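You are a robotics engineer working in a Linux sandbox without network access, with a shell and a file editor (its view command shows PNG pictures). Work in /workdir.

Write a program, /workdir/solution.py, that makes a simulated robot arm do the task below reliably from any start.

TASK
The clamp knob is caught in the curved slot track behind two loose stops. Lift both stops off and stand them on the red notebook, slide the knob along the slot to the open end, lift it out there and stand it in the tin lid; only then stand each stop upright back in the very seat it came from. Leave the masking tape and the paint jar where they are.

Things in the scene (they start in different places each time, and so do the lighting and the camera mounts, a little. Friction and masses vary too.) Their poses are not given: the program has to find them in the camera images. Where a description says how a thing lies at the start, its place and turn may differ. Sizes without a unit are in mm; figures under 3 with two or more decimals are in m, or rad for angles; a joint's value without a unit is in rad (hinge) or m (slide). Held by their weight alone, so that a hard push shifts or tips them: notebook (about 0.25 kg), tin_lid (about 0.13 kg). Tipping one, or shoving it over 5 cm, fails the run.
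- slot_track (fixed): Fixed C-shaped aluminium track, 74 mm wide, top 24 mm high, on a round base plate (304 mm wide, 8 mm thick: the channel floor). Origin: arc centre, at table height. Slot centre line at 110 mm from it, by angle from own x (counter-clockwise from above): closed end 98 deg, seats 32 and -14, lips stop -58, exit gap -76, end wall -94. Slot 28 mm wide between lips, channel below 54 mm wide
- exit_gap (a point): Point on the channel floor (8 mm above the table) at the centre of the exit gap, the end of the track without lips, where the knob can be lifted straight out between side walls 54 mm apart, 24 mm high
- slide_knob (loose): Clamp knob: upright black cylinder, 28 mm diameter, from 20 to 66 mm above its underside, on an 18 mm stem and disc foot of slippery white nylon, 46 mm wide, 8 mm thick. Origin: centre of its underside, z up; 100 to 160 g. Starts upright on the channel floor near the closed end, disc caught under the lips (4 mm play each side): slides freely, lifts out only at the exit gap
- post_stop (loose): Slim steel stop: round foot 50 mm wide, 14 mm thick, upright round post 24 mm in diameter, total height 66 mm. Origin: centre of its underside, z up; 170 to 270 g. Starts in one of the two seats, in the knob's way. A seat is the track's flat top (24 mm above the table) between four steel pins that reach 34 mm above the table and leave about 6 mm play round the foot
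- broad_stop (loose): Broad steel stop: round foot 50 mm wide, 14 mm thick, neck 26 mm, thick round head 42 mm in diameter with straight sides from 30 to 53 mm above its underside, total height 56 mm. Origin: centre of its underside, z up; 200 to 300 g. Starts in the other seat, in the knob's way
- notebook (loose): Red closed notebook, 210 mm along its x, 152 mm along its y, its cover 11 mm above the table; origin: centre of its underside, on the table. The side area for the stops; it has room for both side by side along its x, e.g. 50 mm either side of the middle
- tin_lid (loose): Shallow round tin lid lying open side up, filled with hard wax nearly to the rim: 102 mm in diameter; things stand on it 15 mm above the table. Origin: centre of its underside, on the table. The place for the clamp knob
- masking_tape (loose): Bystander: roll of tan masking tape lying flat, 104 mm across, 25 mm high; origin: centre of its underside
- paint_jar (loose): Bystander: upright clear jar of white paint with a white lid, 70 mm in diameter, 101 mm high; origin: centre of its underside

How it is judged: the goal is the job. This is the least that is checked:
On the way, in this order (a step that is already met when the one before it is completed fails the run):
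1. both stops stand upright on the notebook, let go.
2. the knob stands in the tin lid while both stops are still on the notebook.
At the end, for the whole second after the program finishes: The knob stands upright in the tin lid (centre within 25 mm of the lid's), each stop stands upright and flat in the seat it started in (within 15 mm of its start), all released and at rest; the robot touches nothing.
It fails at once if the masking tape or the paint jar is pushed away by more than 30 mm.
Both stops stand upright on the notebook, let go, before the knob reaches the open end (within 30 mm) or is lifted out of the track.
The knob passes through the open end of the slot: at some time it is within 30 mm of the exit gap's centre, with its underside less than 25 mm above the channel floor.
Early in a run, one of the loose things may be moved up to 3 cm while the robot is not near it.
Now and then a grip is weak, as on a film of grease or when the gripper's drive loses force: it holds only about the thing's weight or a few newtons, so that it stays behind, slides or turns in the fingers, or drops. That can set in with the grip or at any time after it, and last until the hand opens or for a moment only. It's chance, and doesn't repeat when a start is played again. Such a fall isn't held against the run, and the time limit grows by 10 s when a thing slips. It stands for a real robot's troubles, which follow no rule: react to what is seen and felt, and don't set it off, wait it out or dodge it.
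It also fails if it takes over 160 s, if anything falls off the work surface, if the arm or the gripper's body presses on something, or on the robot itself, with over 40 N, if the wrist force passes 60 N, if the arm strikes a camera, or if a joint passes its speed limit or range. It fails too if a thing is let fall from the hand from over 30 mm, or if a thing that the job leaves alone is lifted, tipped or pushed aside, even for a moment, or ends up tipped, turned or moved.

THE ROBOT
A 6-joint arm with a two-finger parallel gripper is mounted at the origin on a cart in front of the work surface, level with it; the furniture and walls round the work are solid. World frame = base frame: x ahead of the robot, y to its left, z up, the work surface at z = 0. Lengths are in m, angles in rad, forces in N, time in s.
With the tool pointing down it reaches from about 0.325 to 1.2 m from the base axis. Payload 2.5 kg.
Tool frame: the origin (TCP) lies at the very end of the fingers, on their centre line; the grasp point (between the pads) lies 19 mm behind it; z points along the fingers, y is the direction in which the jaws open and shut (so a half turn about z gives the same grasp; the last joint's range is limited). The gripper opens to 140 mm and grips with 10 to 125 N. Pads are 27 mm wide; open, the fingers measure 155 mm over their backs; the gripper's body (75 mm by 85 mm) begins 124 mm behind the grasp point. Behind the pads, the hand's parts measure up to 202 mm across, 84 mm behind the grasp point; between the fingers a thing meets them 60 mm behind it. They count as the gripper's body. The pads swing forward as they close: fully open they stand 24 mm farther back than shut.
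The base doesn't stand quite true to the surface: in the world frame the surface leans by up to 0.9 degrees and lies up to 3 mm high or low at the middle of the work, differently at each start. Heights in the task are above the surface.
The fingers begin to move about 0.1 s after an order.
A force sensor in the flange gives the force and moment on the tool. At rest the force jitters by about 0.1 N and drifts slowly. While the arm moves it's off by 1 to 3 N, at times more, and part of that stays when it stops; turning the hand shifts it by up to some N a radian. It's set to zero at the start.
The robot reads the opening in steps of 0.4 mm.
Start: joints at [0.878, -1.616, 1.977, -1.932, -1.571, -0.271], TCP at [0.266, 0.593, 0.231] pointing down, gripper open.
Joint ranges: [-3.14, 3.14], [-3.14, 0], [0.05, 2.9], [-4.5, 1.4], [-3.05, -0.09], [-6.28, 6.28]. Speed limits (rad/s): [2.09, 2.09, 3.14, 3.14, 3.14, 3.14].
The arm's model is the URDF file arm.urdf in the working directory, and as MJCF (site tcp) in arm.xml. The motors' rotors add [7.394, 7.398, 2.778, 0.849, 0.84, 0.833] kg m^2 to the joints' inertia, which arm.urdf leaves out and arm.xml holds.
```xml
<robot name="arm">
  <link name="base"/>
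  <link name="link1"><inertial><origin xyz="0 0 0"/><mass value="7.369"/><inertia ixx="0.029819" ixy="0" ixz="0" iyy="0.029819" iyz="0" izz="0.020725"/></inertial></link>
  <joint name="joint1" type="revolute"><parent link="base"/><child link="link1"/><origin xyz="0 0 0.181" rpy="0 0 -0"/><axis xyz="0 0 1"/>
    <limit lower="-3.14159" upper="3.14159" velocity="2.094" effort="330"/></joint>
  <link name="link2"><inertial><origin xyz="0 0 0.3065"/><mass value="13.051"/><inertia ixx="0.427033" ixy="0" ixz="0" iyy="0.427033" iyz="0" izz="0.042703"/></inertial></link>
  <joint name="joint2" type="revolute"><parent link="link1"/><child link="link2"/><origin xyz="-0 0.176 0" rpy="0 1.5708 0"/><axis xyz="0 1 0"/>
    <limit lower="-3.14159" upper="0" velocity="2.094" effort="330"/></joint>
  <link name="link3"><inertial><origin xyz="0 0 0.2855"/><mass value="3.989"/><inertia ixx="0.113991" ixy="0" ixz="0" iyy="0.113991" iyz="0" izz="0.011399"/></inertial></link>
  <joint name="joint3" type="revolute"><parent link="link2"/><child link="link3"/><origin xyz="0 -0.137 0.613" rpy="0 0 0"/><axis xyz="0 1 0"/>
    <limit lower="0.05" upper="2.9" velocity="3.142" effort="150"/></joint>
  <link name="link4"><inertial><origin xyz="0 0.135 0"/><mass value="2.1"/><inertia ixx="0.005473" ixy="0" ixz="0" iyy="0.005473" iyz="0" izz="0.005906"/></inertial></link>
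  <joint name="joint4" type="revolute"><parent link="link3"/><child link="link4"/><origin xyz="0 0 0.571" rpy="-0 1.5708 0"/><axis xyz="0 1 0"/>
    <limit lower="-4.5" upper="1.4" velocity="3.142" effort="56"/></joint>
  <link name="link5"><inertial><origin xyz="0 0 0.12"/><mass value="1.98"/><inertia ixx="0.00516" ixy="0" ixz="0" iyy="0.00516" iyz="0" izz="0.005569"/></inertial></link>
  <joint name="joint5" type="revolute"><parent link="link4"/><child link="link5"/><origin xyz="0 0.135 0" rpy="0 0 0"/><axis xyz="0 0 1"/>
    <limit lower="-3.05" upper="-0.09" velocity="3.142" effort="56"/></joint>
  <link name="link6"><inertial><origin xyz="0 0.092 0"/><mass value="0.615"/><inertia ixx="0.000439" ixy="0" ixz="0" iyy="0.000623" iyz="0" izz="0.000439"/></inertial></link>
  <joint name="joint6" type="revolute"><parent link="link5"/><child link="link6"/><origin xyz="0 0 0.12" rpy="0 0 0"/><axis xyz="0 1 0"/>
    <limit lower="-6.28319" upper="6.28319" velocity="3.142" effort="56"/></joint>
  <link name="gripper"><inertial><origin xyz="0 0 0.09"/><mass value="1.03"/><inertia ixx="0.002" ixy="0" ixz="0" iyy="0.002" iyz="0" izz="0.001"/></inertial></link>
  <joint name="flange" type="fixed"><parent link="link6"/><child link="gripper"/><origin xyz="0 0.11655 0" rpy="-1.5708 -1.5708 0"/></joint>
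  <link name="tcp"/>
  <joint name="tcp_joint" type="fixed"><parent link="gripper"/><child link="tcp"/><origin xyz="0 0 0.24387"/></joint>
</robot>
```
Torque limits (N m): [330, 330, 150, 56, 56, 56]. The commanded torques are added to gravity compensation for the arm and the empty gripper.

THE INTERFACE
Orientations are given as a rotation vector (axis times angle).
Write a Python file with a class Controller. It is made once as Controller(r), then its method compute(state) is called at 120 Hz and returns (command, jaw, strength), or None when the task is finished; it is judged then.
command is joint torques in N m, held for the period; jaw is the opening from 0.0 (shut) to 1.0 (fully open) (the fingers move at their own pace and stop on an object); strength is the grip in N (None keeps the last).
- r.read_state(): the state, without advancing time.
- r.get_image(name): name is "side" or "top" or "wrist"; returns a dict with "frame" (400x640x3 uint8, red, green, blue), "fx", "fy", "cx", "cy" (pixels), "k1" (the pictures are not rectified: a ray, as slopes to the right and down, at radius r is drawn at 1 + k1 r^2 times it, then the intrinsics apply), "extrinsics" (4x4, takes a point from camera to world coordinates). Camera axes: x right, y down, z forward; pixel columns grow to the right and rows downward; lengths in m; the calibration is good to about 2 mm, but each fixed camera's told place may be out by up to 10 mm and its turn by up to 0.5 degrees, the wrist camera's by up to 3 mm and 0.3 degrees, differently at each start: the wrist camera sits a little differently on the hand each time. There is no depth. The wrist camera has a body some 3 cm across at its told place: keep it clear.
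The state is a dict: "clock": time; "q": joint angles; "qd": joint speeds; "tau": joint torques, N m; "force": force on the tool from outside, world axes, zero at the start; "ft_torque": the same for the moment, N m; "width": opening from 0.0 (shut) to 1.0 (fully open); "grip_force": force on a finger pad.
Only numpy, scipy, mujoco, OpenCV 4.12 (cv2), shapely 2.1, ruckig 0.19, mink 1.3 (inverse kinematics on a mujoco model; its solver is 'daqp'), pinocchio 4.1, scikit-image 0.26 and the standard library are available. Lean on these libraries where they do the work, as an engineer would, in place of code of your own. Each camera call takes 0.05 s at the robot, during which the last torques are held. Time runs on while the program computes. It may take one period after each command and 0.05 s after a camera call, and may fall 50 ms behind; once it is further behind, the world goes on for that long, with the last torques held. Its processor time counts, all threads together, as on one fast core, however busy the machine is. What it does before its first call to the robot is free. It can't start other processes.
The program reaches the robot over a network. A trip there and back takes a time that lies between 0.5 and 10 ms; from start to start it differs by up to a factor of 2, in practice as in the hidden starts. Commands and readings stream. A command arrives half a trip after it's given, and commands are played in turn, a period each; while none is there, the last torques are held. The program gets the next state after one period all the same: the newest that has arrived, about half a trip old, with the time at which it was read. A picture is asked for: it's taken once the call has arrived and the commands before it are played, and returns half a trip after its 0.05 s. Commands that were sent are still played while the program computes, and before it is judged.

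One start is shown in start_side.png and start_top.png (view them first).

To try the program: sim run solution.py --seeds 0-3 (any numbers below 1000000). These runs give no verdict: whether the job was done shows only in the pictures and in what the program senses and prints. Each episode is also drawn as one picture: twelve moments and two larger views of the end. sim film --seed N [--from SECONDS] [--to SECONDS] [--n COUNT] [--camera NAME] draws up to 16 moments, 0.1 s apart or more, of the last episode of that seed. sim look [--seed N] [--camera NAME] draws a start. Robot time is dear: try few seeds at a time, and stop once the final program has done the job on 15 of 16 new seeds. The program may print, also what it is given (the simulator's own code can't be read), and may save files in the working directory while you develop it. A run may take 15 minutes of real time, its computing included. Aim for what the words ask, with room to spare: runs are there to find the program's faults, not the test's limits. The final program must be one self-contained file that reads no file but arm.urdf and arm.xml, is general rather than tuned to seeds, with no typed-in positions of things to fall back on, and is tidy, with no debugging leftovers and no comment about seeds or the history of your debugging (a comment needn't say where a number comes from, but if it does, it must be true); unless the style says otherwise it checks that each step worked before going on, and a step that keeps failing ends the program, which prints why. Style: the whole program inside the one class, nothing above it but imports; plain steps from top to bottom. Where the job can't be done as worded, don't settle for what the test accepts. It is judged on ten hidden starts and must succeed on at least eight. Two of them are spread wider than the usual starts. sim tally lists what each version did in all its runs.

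View /workdir/start_side.png

View /workdir/start_top.png

```bash
cd /workdir; ls -la; cat arm.xml; sim --help; sim run --help; sim look --help; nproc; python --version
```

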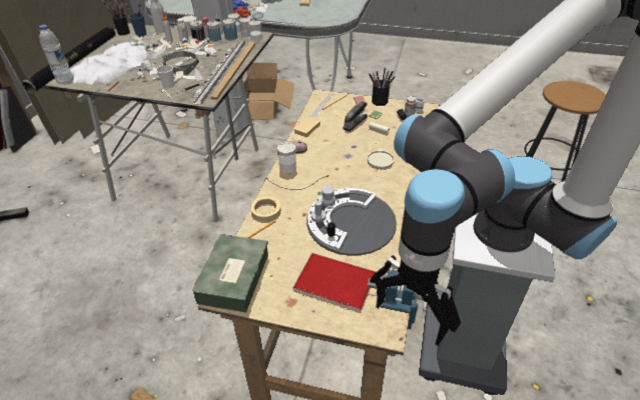

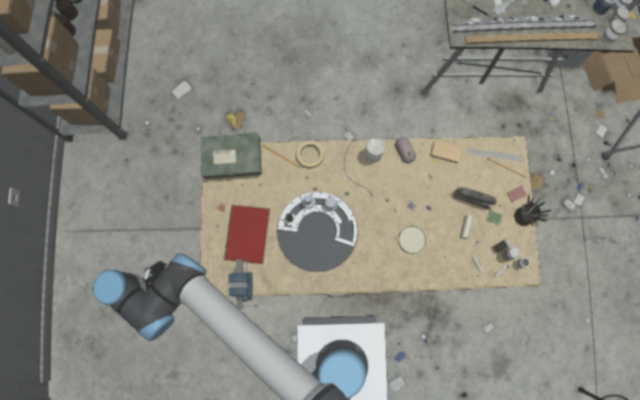

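```text
total 720
drwxr-xr-x  3 agent agent   4096 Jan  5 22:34 .
drwxr-xr-x 23 root  root    4096 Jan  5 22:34 ..
-rw-r--r--  1 agent agent   2862 Jan  1  1970 arm.urdf
-rw-r--r--  1 agent agent   1916 Jan  1  1970 arm.xml
drwxr-xr-x  2 agent agent   4096 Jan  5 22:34 pics
-rw-r--r--  1 agent agent 420273 Jan  1  1970 start_side.png
-rw-r--r--  1 agent agent 293444 Jan  1  1970 start_top.png
<mujoco model="arm">
  <compiler angle="radian" eulerseq="XYZ"/>
  <worldbody>
    <body name="link1" pos="0 0 0.181" euler="0 0 -0">
      <joint name="joint1" axis="0 0 1" range="-3.14159 3.14159" armature="7.39"/>
      <inertial pos="0 0 0" mass="7.369" fullinertia="0.029819 0.029819 0.020725 0 0 0"/>
      <body name="link2" pos="-0 0.176 0" euler="0 1.5708 0">
        <joint name="joint2" axis="0 1 0" range="-3.14159 0" armature="7.4"/>
        <inertial pos="0 0 0.3065" mass="13.051" fullinertia="0.427033 0.427033 0.042703 0 0 0"/>
        <body name="link3" pos="0 -0.137 0.613" euler="0 0 0">
          <joint name="joint3" axis="0 1 0" range="0.05 2.9" armature="2.78"/>
          <inertial pos="0 0 0.2855" mass="3.989" fullinertia="0.113991 0.113991 0.011399 0 0 0"/>
          <body name="link4" pos="0 0 0.571" euler="-0 1.5708 0">
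            <joint name="joint4" axis="0 1 0" range="-4.5 1.4" armature="0.849"/>
            <inertial pos="0 0.135 0" mass="2.1" fullinertia="0.005473 0.005473 0.005906 0 0 0"/>
            <body name="link5" pos="0 0.135 0" euler="0 0 0">
              <joint name="joint5" axis="0 0 1" range="-3.05 -0.09" armature="0.84"/>
              <inertial pos="0 0 0.12" mass="1.98" fullinertia="0.00516 0.00516 0.005569 0 0 0"/>
              <body name="link6" pos="0 0 0.12" euler="0 0 0">
                <joint name="joint6" axis="0 1 0" range="-6.28319 6.28319" armature="0.833"/>
                <inertial pos="0 0.092 0" mass="0.615" fullinertia="0.000439 0.000623 0.000439 0 0 0"/>
                <body name="gripper" pos="0 0.11655 0" euler="-1.5708 -1.5708 0">
                  <inertial pos="0 0 0.090" mass="1.03" diaginertia="0.002 0.002 0.001"/>
                  <site name="tcp" pos="0 0 0.24387"/>
                </body>
              </body>
            </body>
          </body>
        </body>
      </body>
    </body>
  </worldbody>
</mujoco>usage: sim [-h] {run,look,film,tally} ...

positional arguments:
  {run,look,film,tally}

options:
  -h, --help            show this help message and exit
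usage: sim run [-h] [--seeds SEEDS] [--film] program

positional arguments:
  program

options:
  -h, --help     show this help message and exit
  --seeds SEEDS
  --film
usage: sim look [-h] [--seed SEED] [--camera CAMERA]

options:
  -h, --help       show this help message and exit
  --seed SEED
  --camera CAMERA
4
Python 3.13.15
```

```bash
cd /workdir; for s in 0 1 2 3 4 5; do sim look --seed $s --camera top; done; sim look --seed 0 --camera wrist; sim look --seed 1; ls pics; sim film --help
```

```text
picture: /workdir/pics/look_1.png
picture: /workdir/pics/look_2.png
picture: /workdir/pics/look_3.png
picture: /workdir/pics/look_4.png
picture: /workdir/pics/look_5.png
picture: /workdir/pics/look_6.png
picture: /workdir/pics/look_7.png
picture: /workdir/pics/look_8.png
look_1.png
look_2.png
look_3.png
look_4.png
look_5.png
look_6.png
look_7.png
look_8.png
usage: sim film [-h] [--seed SEED] [--from START] [--to STOP] [--n N]
                [--camera CAMERA]

options:
  -h, --help       show this help message and exit
  --seed SEED
  --from START
  --to STOP
  --n N
  --camera CAMERA
```

```bash
cd /workdir; python -c "
import cv2,numpy as np
ims=[cv2.imread(f'pics/look_{i}.png') for i in range(1,9)]
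print([i.shape for i in ims])
ims=[cv2.resize(i,(640,400)) for i in ims]
cv2.imwrite('m.png',np.vstack([np.hstack(ims[i:i+2]) for i in (0,2,4,6)]))"
```

View /workdir/m.png

```text
[(400, 640, 3), (400, 640, 3), (400, 640, 3), (400, 640, 3), (400, 640, 3), (400, 640, 3), (400, 640, 3), (400, 640, 3)]
```

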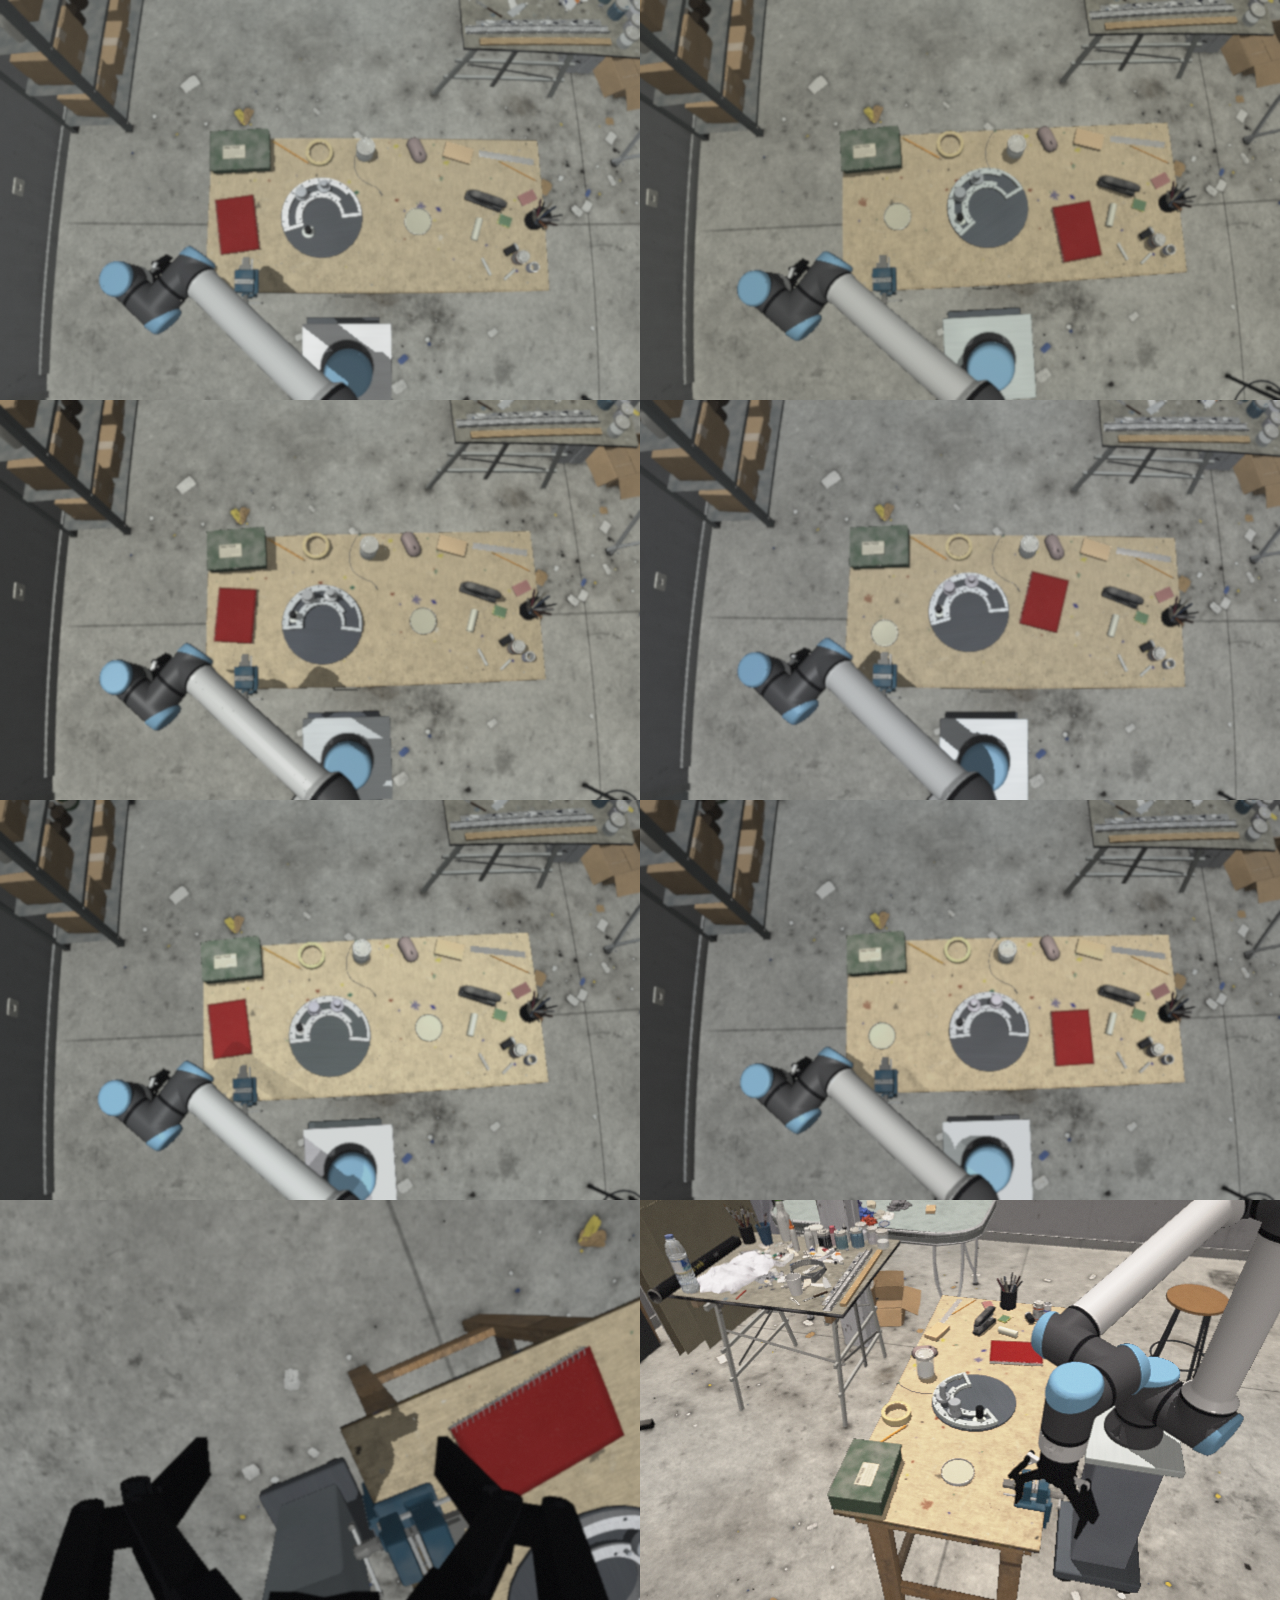

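```bash
cd /workdir; python -c "
import cv2,numpy as np
ims=[cv2.imread(f'pics/look_{i}.png') for i in range(1,7)]
ims=[cv2.resize(i[160:280,270:400],None,fx=4,fy=4,interpolation=cv2.INTER_CUBIC) for i in ims]
cv2.imwrite('m.png',np.vstack([np.hstack(ims[i:i+3]) for i in (0,3)]))"
mkdir -p data; cat > probe.py <<'E'
import numpy as np, mujoco
class Controller:
    def __init__(s,r):
        s.r=r
        np.set_printoptions(precision=4,suppress=True)
        m=mujoco.MjModel.from_xml_path('arm.xml');d=mujoco.MjData(m)
        st=r.read_state();print(st)
        d.qpos[:]=st['q'];mujoco.mj_forward(m,d)
        T=np.eye(4);T[:3,:3]=d.site_xmat[0].reshape(3,3);T[:3,3]=d.site_xpos[0];print(T)
        for n in ('top','side','wrist'):
            im=r.get_image(n);print(n,{k:v for k,v in im.items() if k!='frame'})
        print(np.linalg.inv(T)@im['extrinsics'])
        s.n=0
    def compute(s,st):
        s.n+=1
        if s.n<6: print(st)
        if s.n>10: return None
        return np.zeros(6),1.0,None
E
sim run probe.py --seeds 0
```

View /workdir/m.png

```text
seed 0: ran (1.53 s)
  peaks (forces smoothed over 0.04 s; joint_speed as a share of its limit): {'wrist_N': 0.42, 'joint_speed': 0.0}
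  printed:
    {'clock': 0.0, 'q': array([ 0.878 , -1.6159,  1.9783, -1.9316, -1.5708, -0.271 ]), 'qd': array([ 0.0017, -0.001 , -0.0034, -0.0014, -0.0028, -0.0001]), 'tau': array([ -0.0193, -40.7235, -44.5562,  -4.2521,  -0.0155,   0.0034]), 'force': array([0., 0., 0.]), 'ft_torque': array([-0.0001, -0.001 ,  0.0006]), 'grip_force': 0.0, 'width': 0.9990857142857141}
    [[ 0.4094  0.9124 -0.001   0.2657]
     [ 0.9124 -0.4094 -0.0012  0.5926]
     [-0.0015 -0.0004 -1.      0.2303]
     [ 0.      0.      0.      1.    ]]
    top {'fx': 516.513079290998, 'fy': 516.513079290998, 'cx': 332.73474559574987, 'cy': 197.7539983837709, 'k1': -0.16549348826032806, 'extrinsics': array([[-0.0049, -0.9765,  0.2156,  0.1991],
           [-1.    ,  0.0064,  0.0063,  0.0367],
           [-0.0075, -0.2155, -0.9765,  1.8968],
           [ 0.    ,  0.    ,  0.    ,  1.    ]])}
    side {'fx': 476.82709188654553, 'fy': 476.82709188654553, 'cx': 320.9358316616386, 'cy': 199.65956198244155, 'k1': 0.014196995479124388, 'extrinsics': array([[-0.9734, -0.1438,  0.1785,  0.2916],
           [-0.229 ,  0.6418, -0.7319,  1.2196],
           [-0.0093, -0.7533, -0.6577,  1.1199],
           [ 0.    ,  0.    ,  0.    ,  1.    ]])}
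    wrist {'fx': 347.2938945019458, 'fy': 347.2938945019458, 'cx': 322.11306325654715, 'cy': 202.4941859671477, 'k1': -0.06175753380854886, 'extrinsics': array([[ 0.9126, -0.3956, -0.1031,  0.3014],
           [-0.4088, -0.8834, -0.2291,  0.669 ],
           [-0.0004,  0.2512, -0.9679,  0.4545],
           [ 0.    ,  0.    ,  0.    ,  1.    ]])}
    [[ 0.0006 -0.9683 -0.2497  0.084 ]
     [ 1.      0.0006  0.0002  0.0011]
     [-0.     -0.2497  0.9683 -0.2243]
     [ 0.      0.      0.      1.    ]]
    {'clock': 0.15, 'q': array([ 0.878 , -1.6159,  1.9783, -1.9316, -1.5708, -0.271 ]), 'qd': array([-0.0004, -0.0006, -0.0009, -0.0028, -0.0009, -0.0002]), 'tau': array([ -0.0334, -40.7397, -44.5526,  -4.247 ,  -0.0113,   0.008 ]), 'force': array([-0.0137,  0.1086, -0.1203]), 'ft_torque': array([-0.0007, -0.0026,  0.0013]), 'grip_force': 0.0, 'width': 0.9990857142857141}
    {'clock': 0.1583, 'q': array([ 0.878 , -1.6159,  1.9783, -1.9316, -1.5708, -0.271 ]), 'qd': array([ 0.0016,  0.0002,  0.0005,  0.0024, -0.0001, -0.0033]), 'tau': array([ -0.0259, -40.7443, -44.5586,  -4.2446,  -0.0097,   0.0025]), 'force': array([-0.1617,  0.121 , -0.1817]), 'ft_torque': array([0.0012, 0.0056, 0.0007]), 'grip_force': 0.0, 'width': 0.9990857142857141}
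    {'clock': 0.1667, 'q': array([ 0.878 , -1.6159,  1.9783, -1.9316, -1.5708, -0.271 ]), 'qd': array([-0.0023, -0.0018,  0.0018, -0.0004, -0.0014,  0.0034]), 'tau': array([ -0.0256, -40.7294, -44.5504,  -4.2437,  -0.0071,   0.0071]), 'force': array([0.1499, 0.0329, 0.0547]), 'ft_torque': array([ 0.0077, -0.0052,  0.0171]), 'grip_force': 0.0, 'width': 0.9990857142857141}
    {'clock': 0.175, 'q': array([ 0.878 , -1.6159,  1.9783, -1.9316, -1.5708, -0.271 ]), 'qd': array([ 0.0002,  0.0024,  0.001 , -0.0007, -0.003 ,  0.001 ]), 'tau': array([ -0.0133, -40.7407, -44.5587,  -4.2532,  -0.0099,  -0.0019]), 'force': array([0.0299, 0.1301, 0.0414]), 'ft_torque': array([-0.0019, -0.0005,  0.0186]), 'grip_force': 0.0, 'width': 0.9990857142857141}
    {'clock': 0.1833, 'q': array([ 0.878 , -1.6159,  1.9783, -1.9316, -1.5708, -0.271 ]), 'qd': array([-0.0013, -0.0036,  0.0003,  0.0021, -0.0009,  0.0019]), 'tau': array([ -0.0277, -40.7393, -44.5808,  -4.2398,  -0.0235,   0.0076]), 'force': array([0.0965, 0.176 , 0.0172]), 'ft_torque': array([ 0.0128,  0.0038, -0.0179]), 'grip_force': 0.0, 'width': 0.9990857142857141}
seed 0 drawn, picture: /workdir/pics/film_1_0.png
1 run
```

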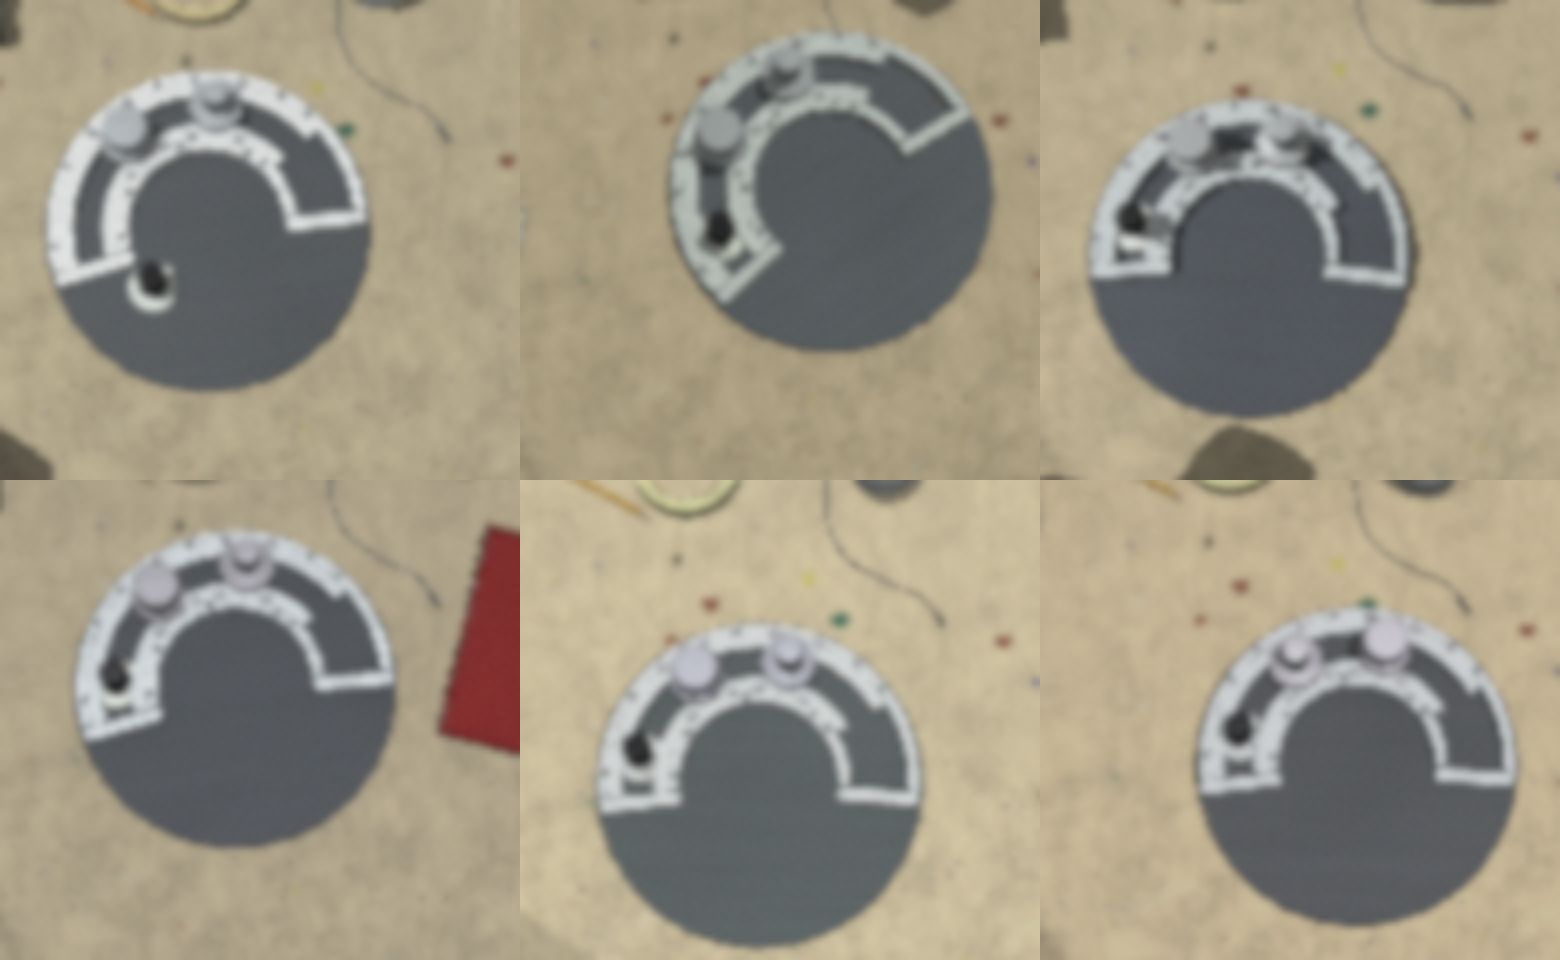

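View /workdir/pics/film_1_0.png

```bash
cd /workdir; for s in 0 $(seq 6 28); do sim look --seed $s --camera top; done >/dev/null; python -c "
import cv2,numpy as np
ims=[cv2.imread(f'pics/look_{i}.png') for i in range(9,33)]
ims=[cv2.resize(i[120:310,190:490],None,fx=1.4,fy=1.4,interpolation=cv2.INTER_CUBIC) for i in ims]
cv2.imwrite('m.png',np.vstack([np.hstack(ims[i:i+4]) for i in range(0,24,4)]))"
```

View /workdir/m.png

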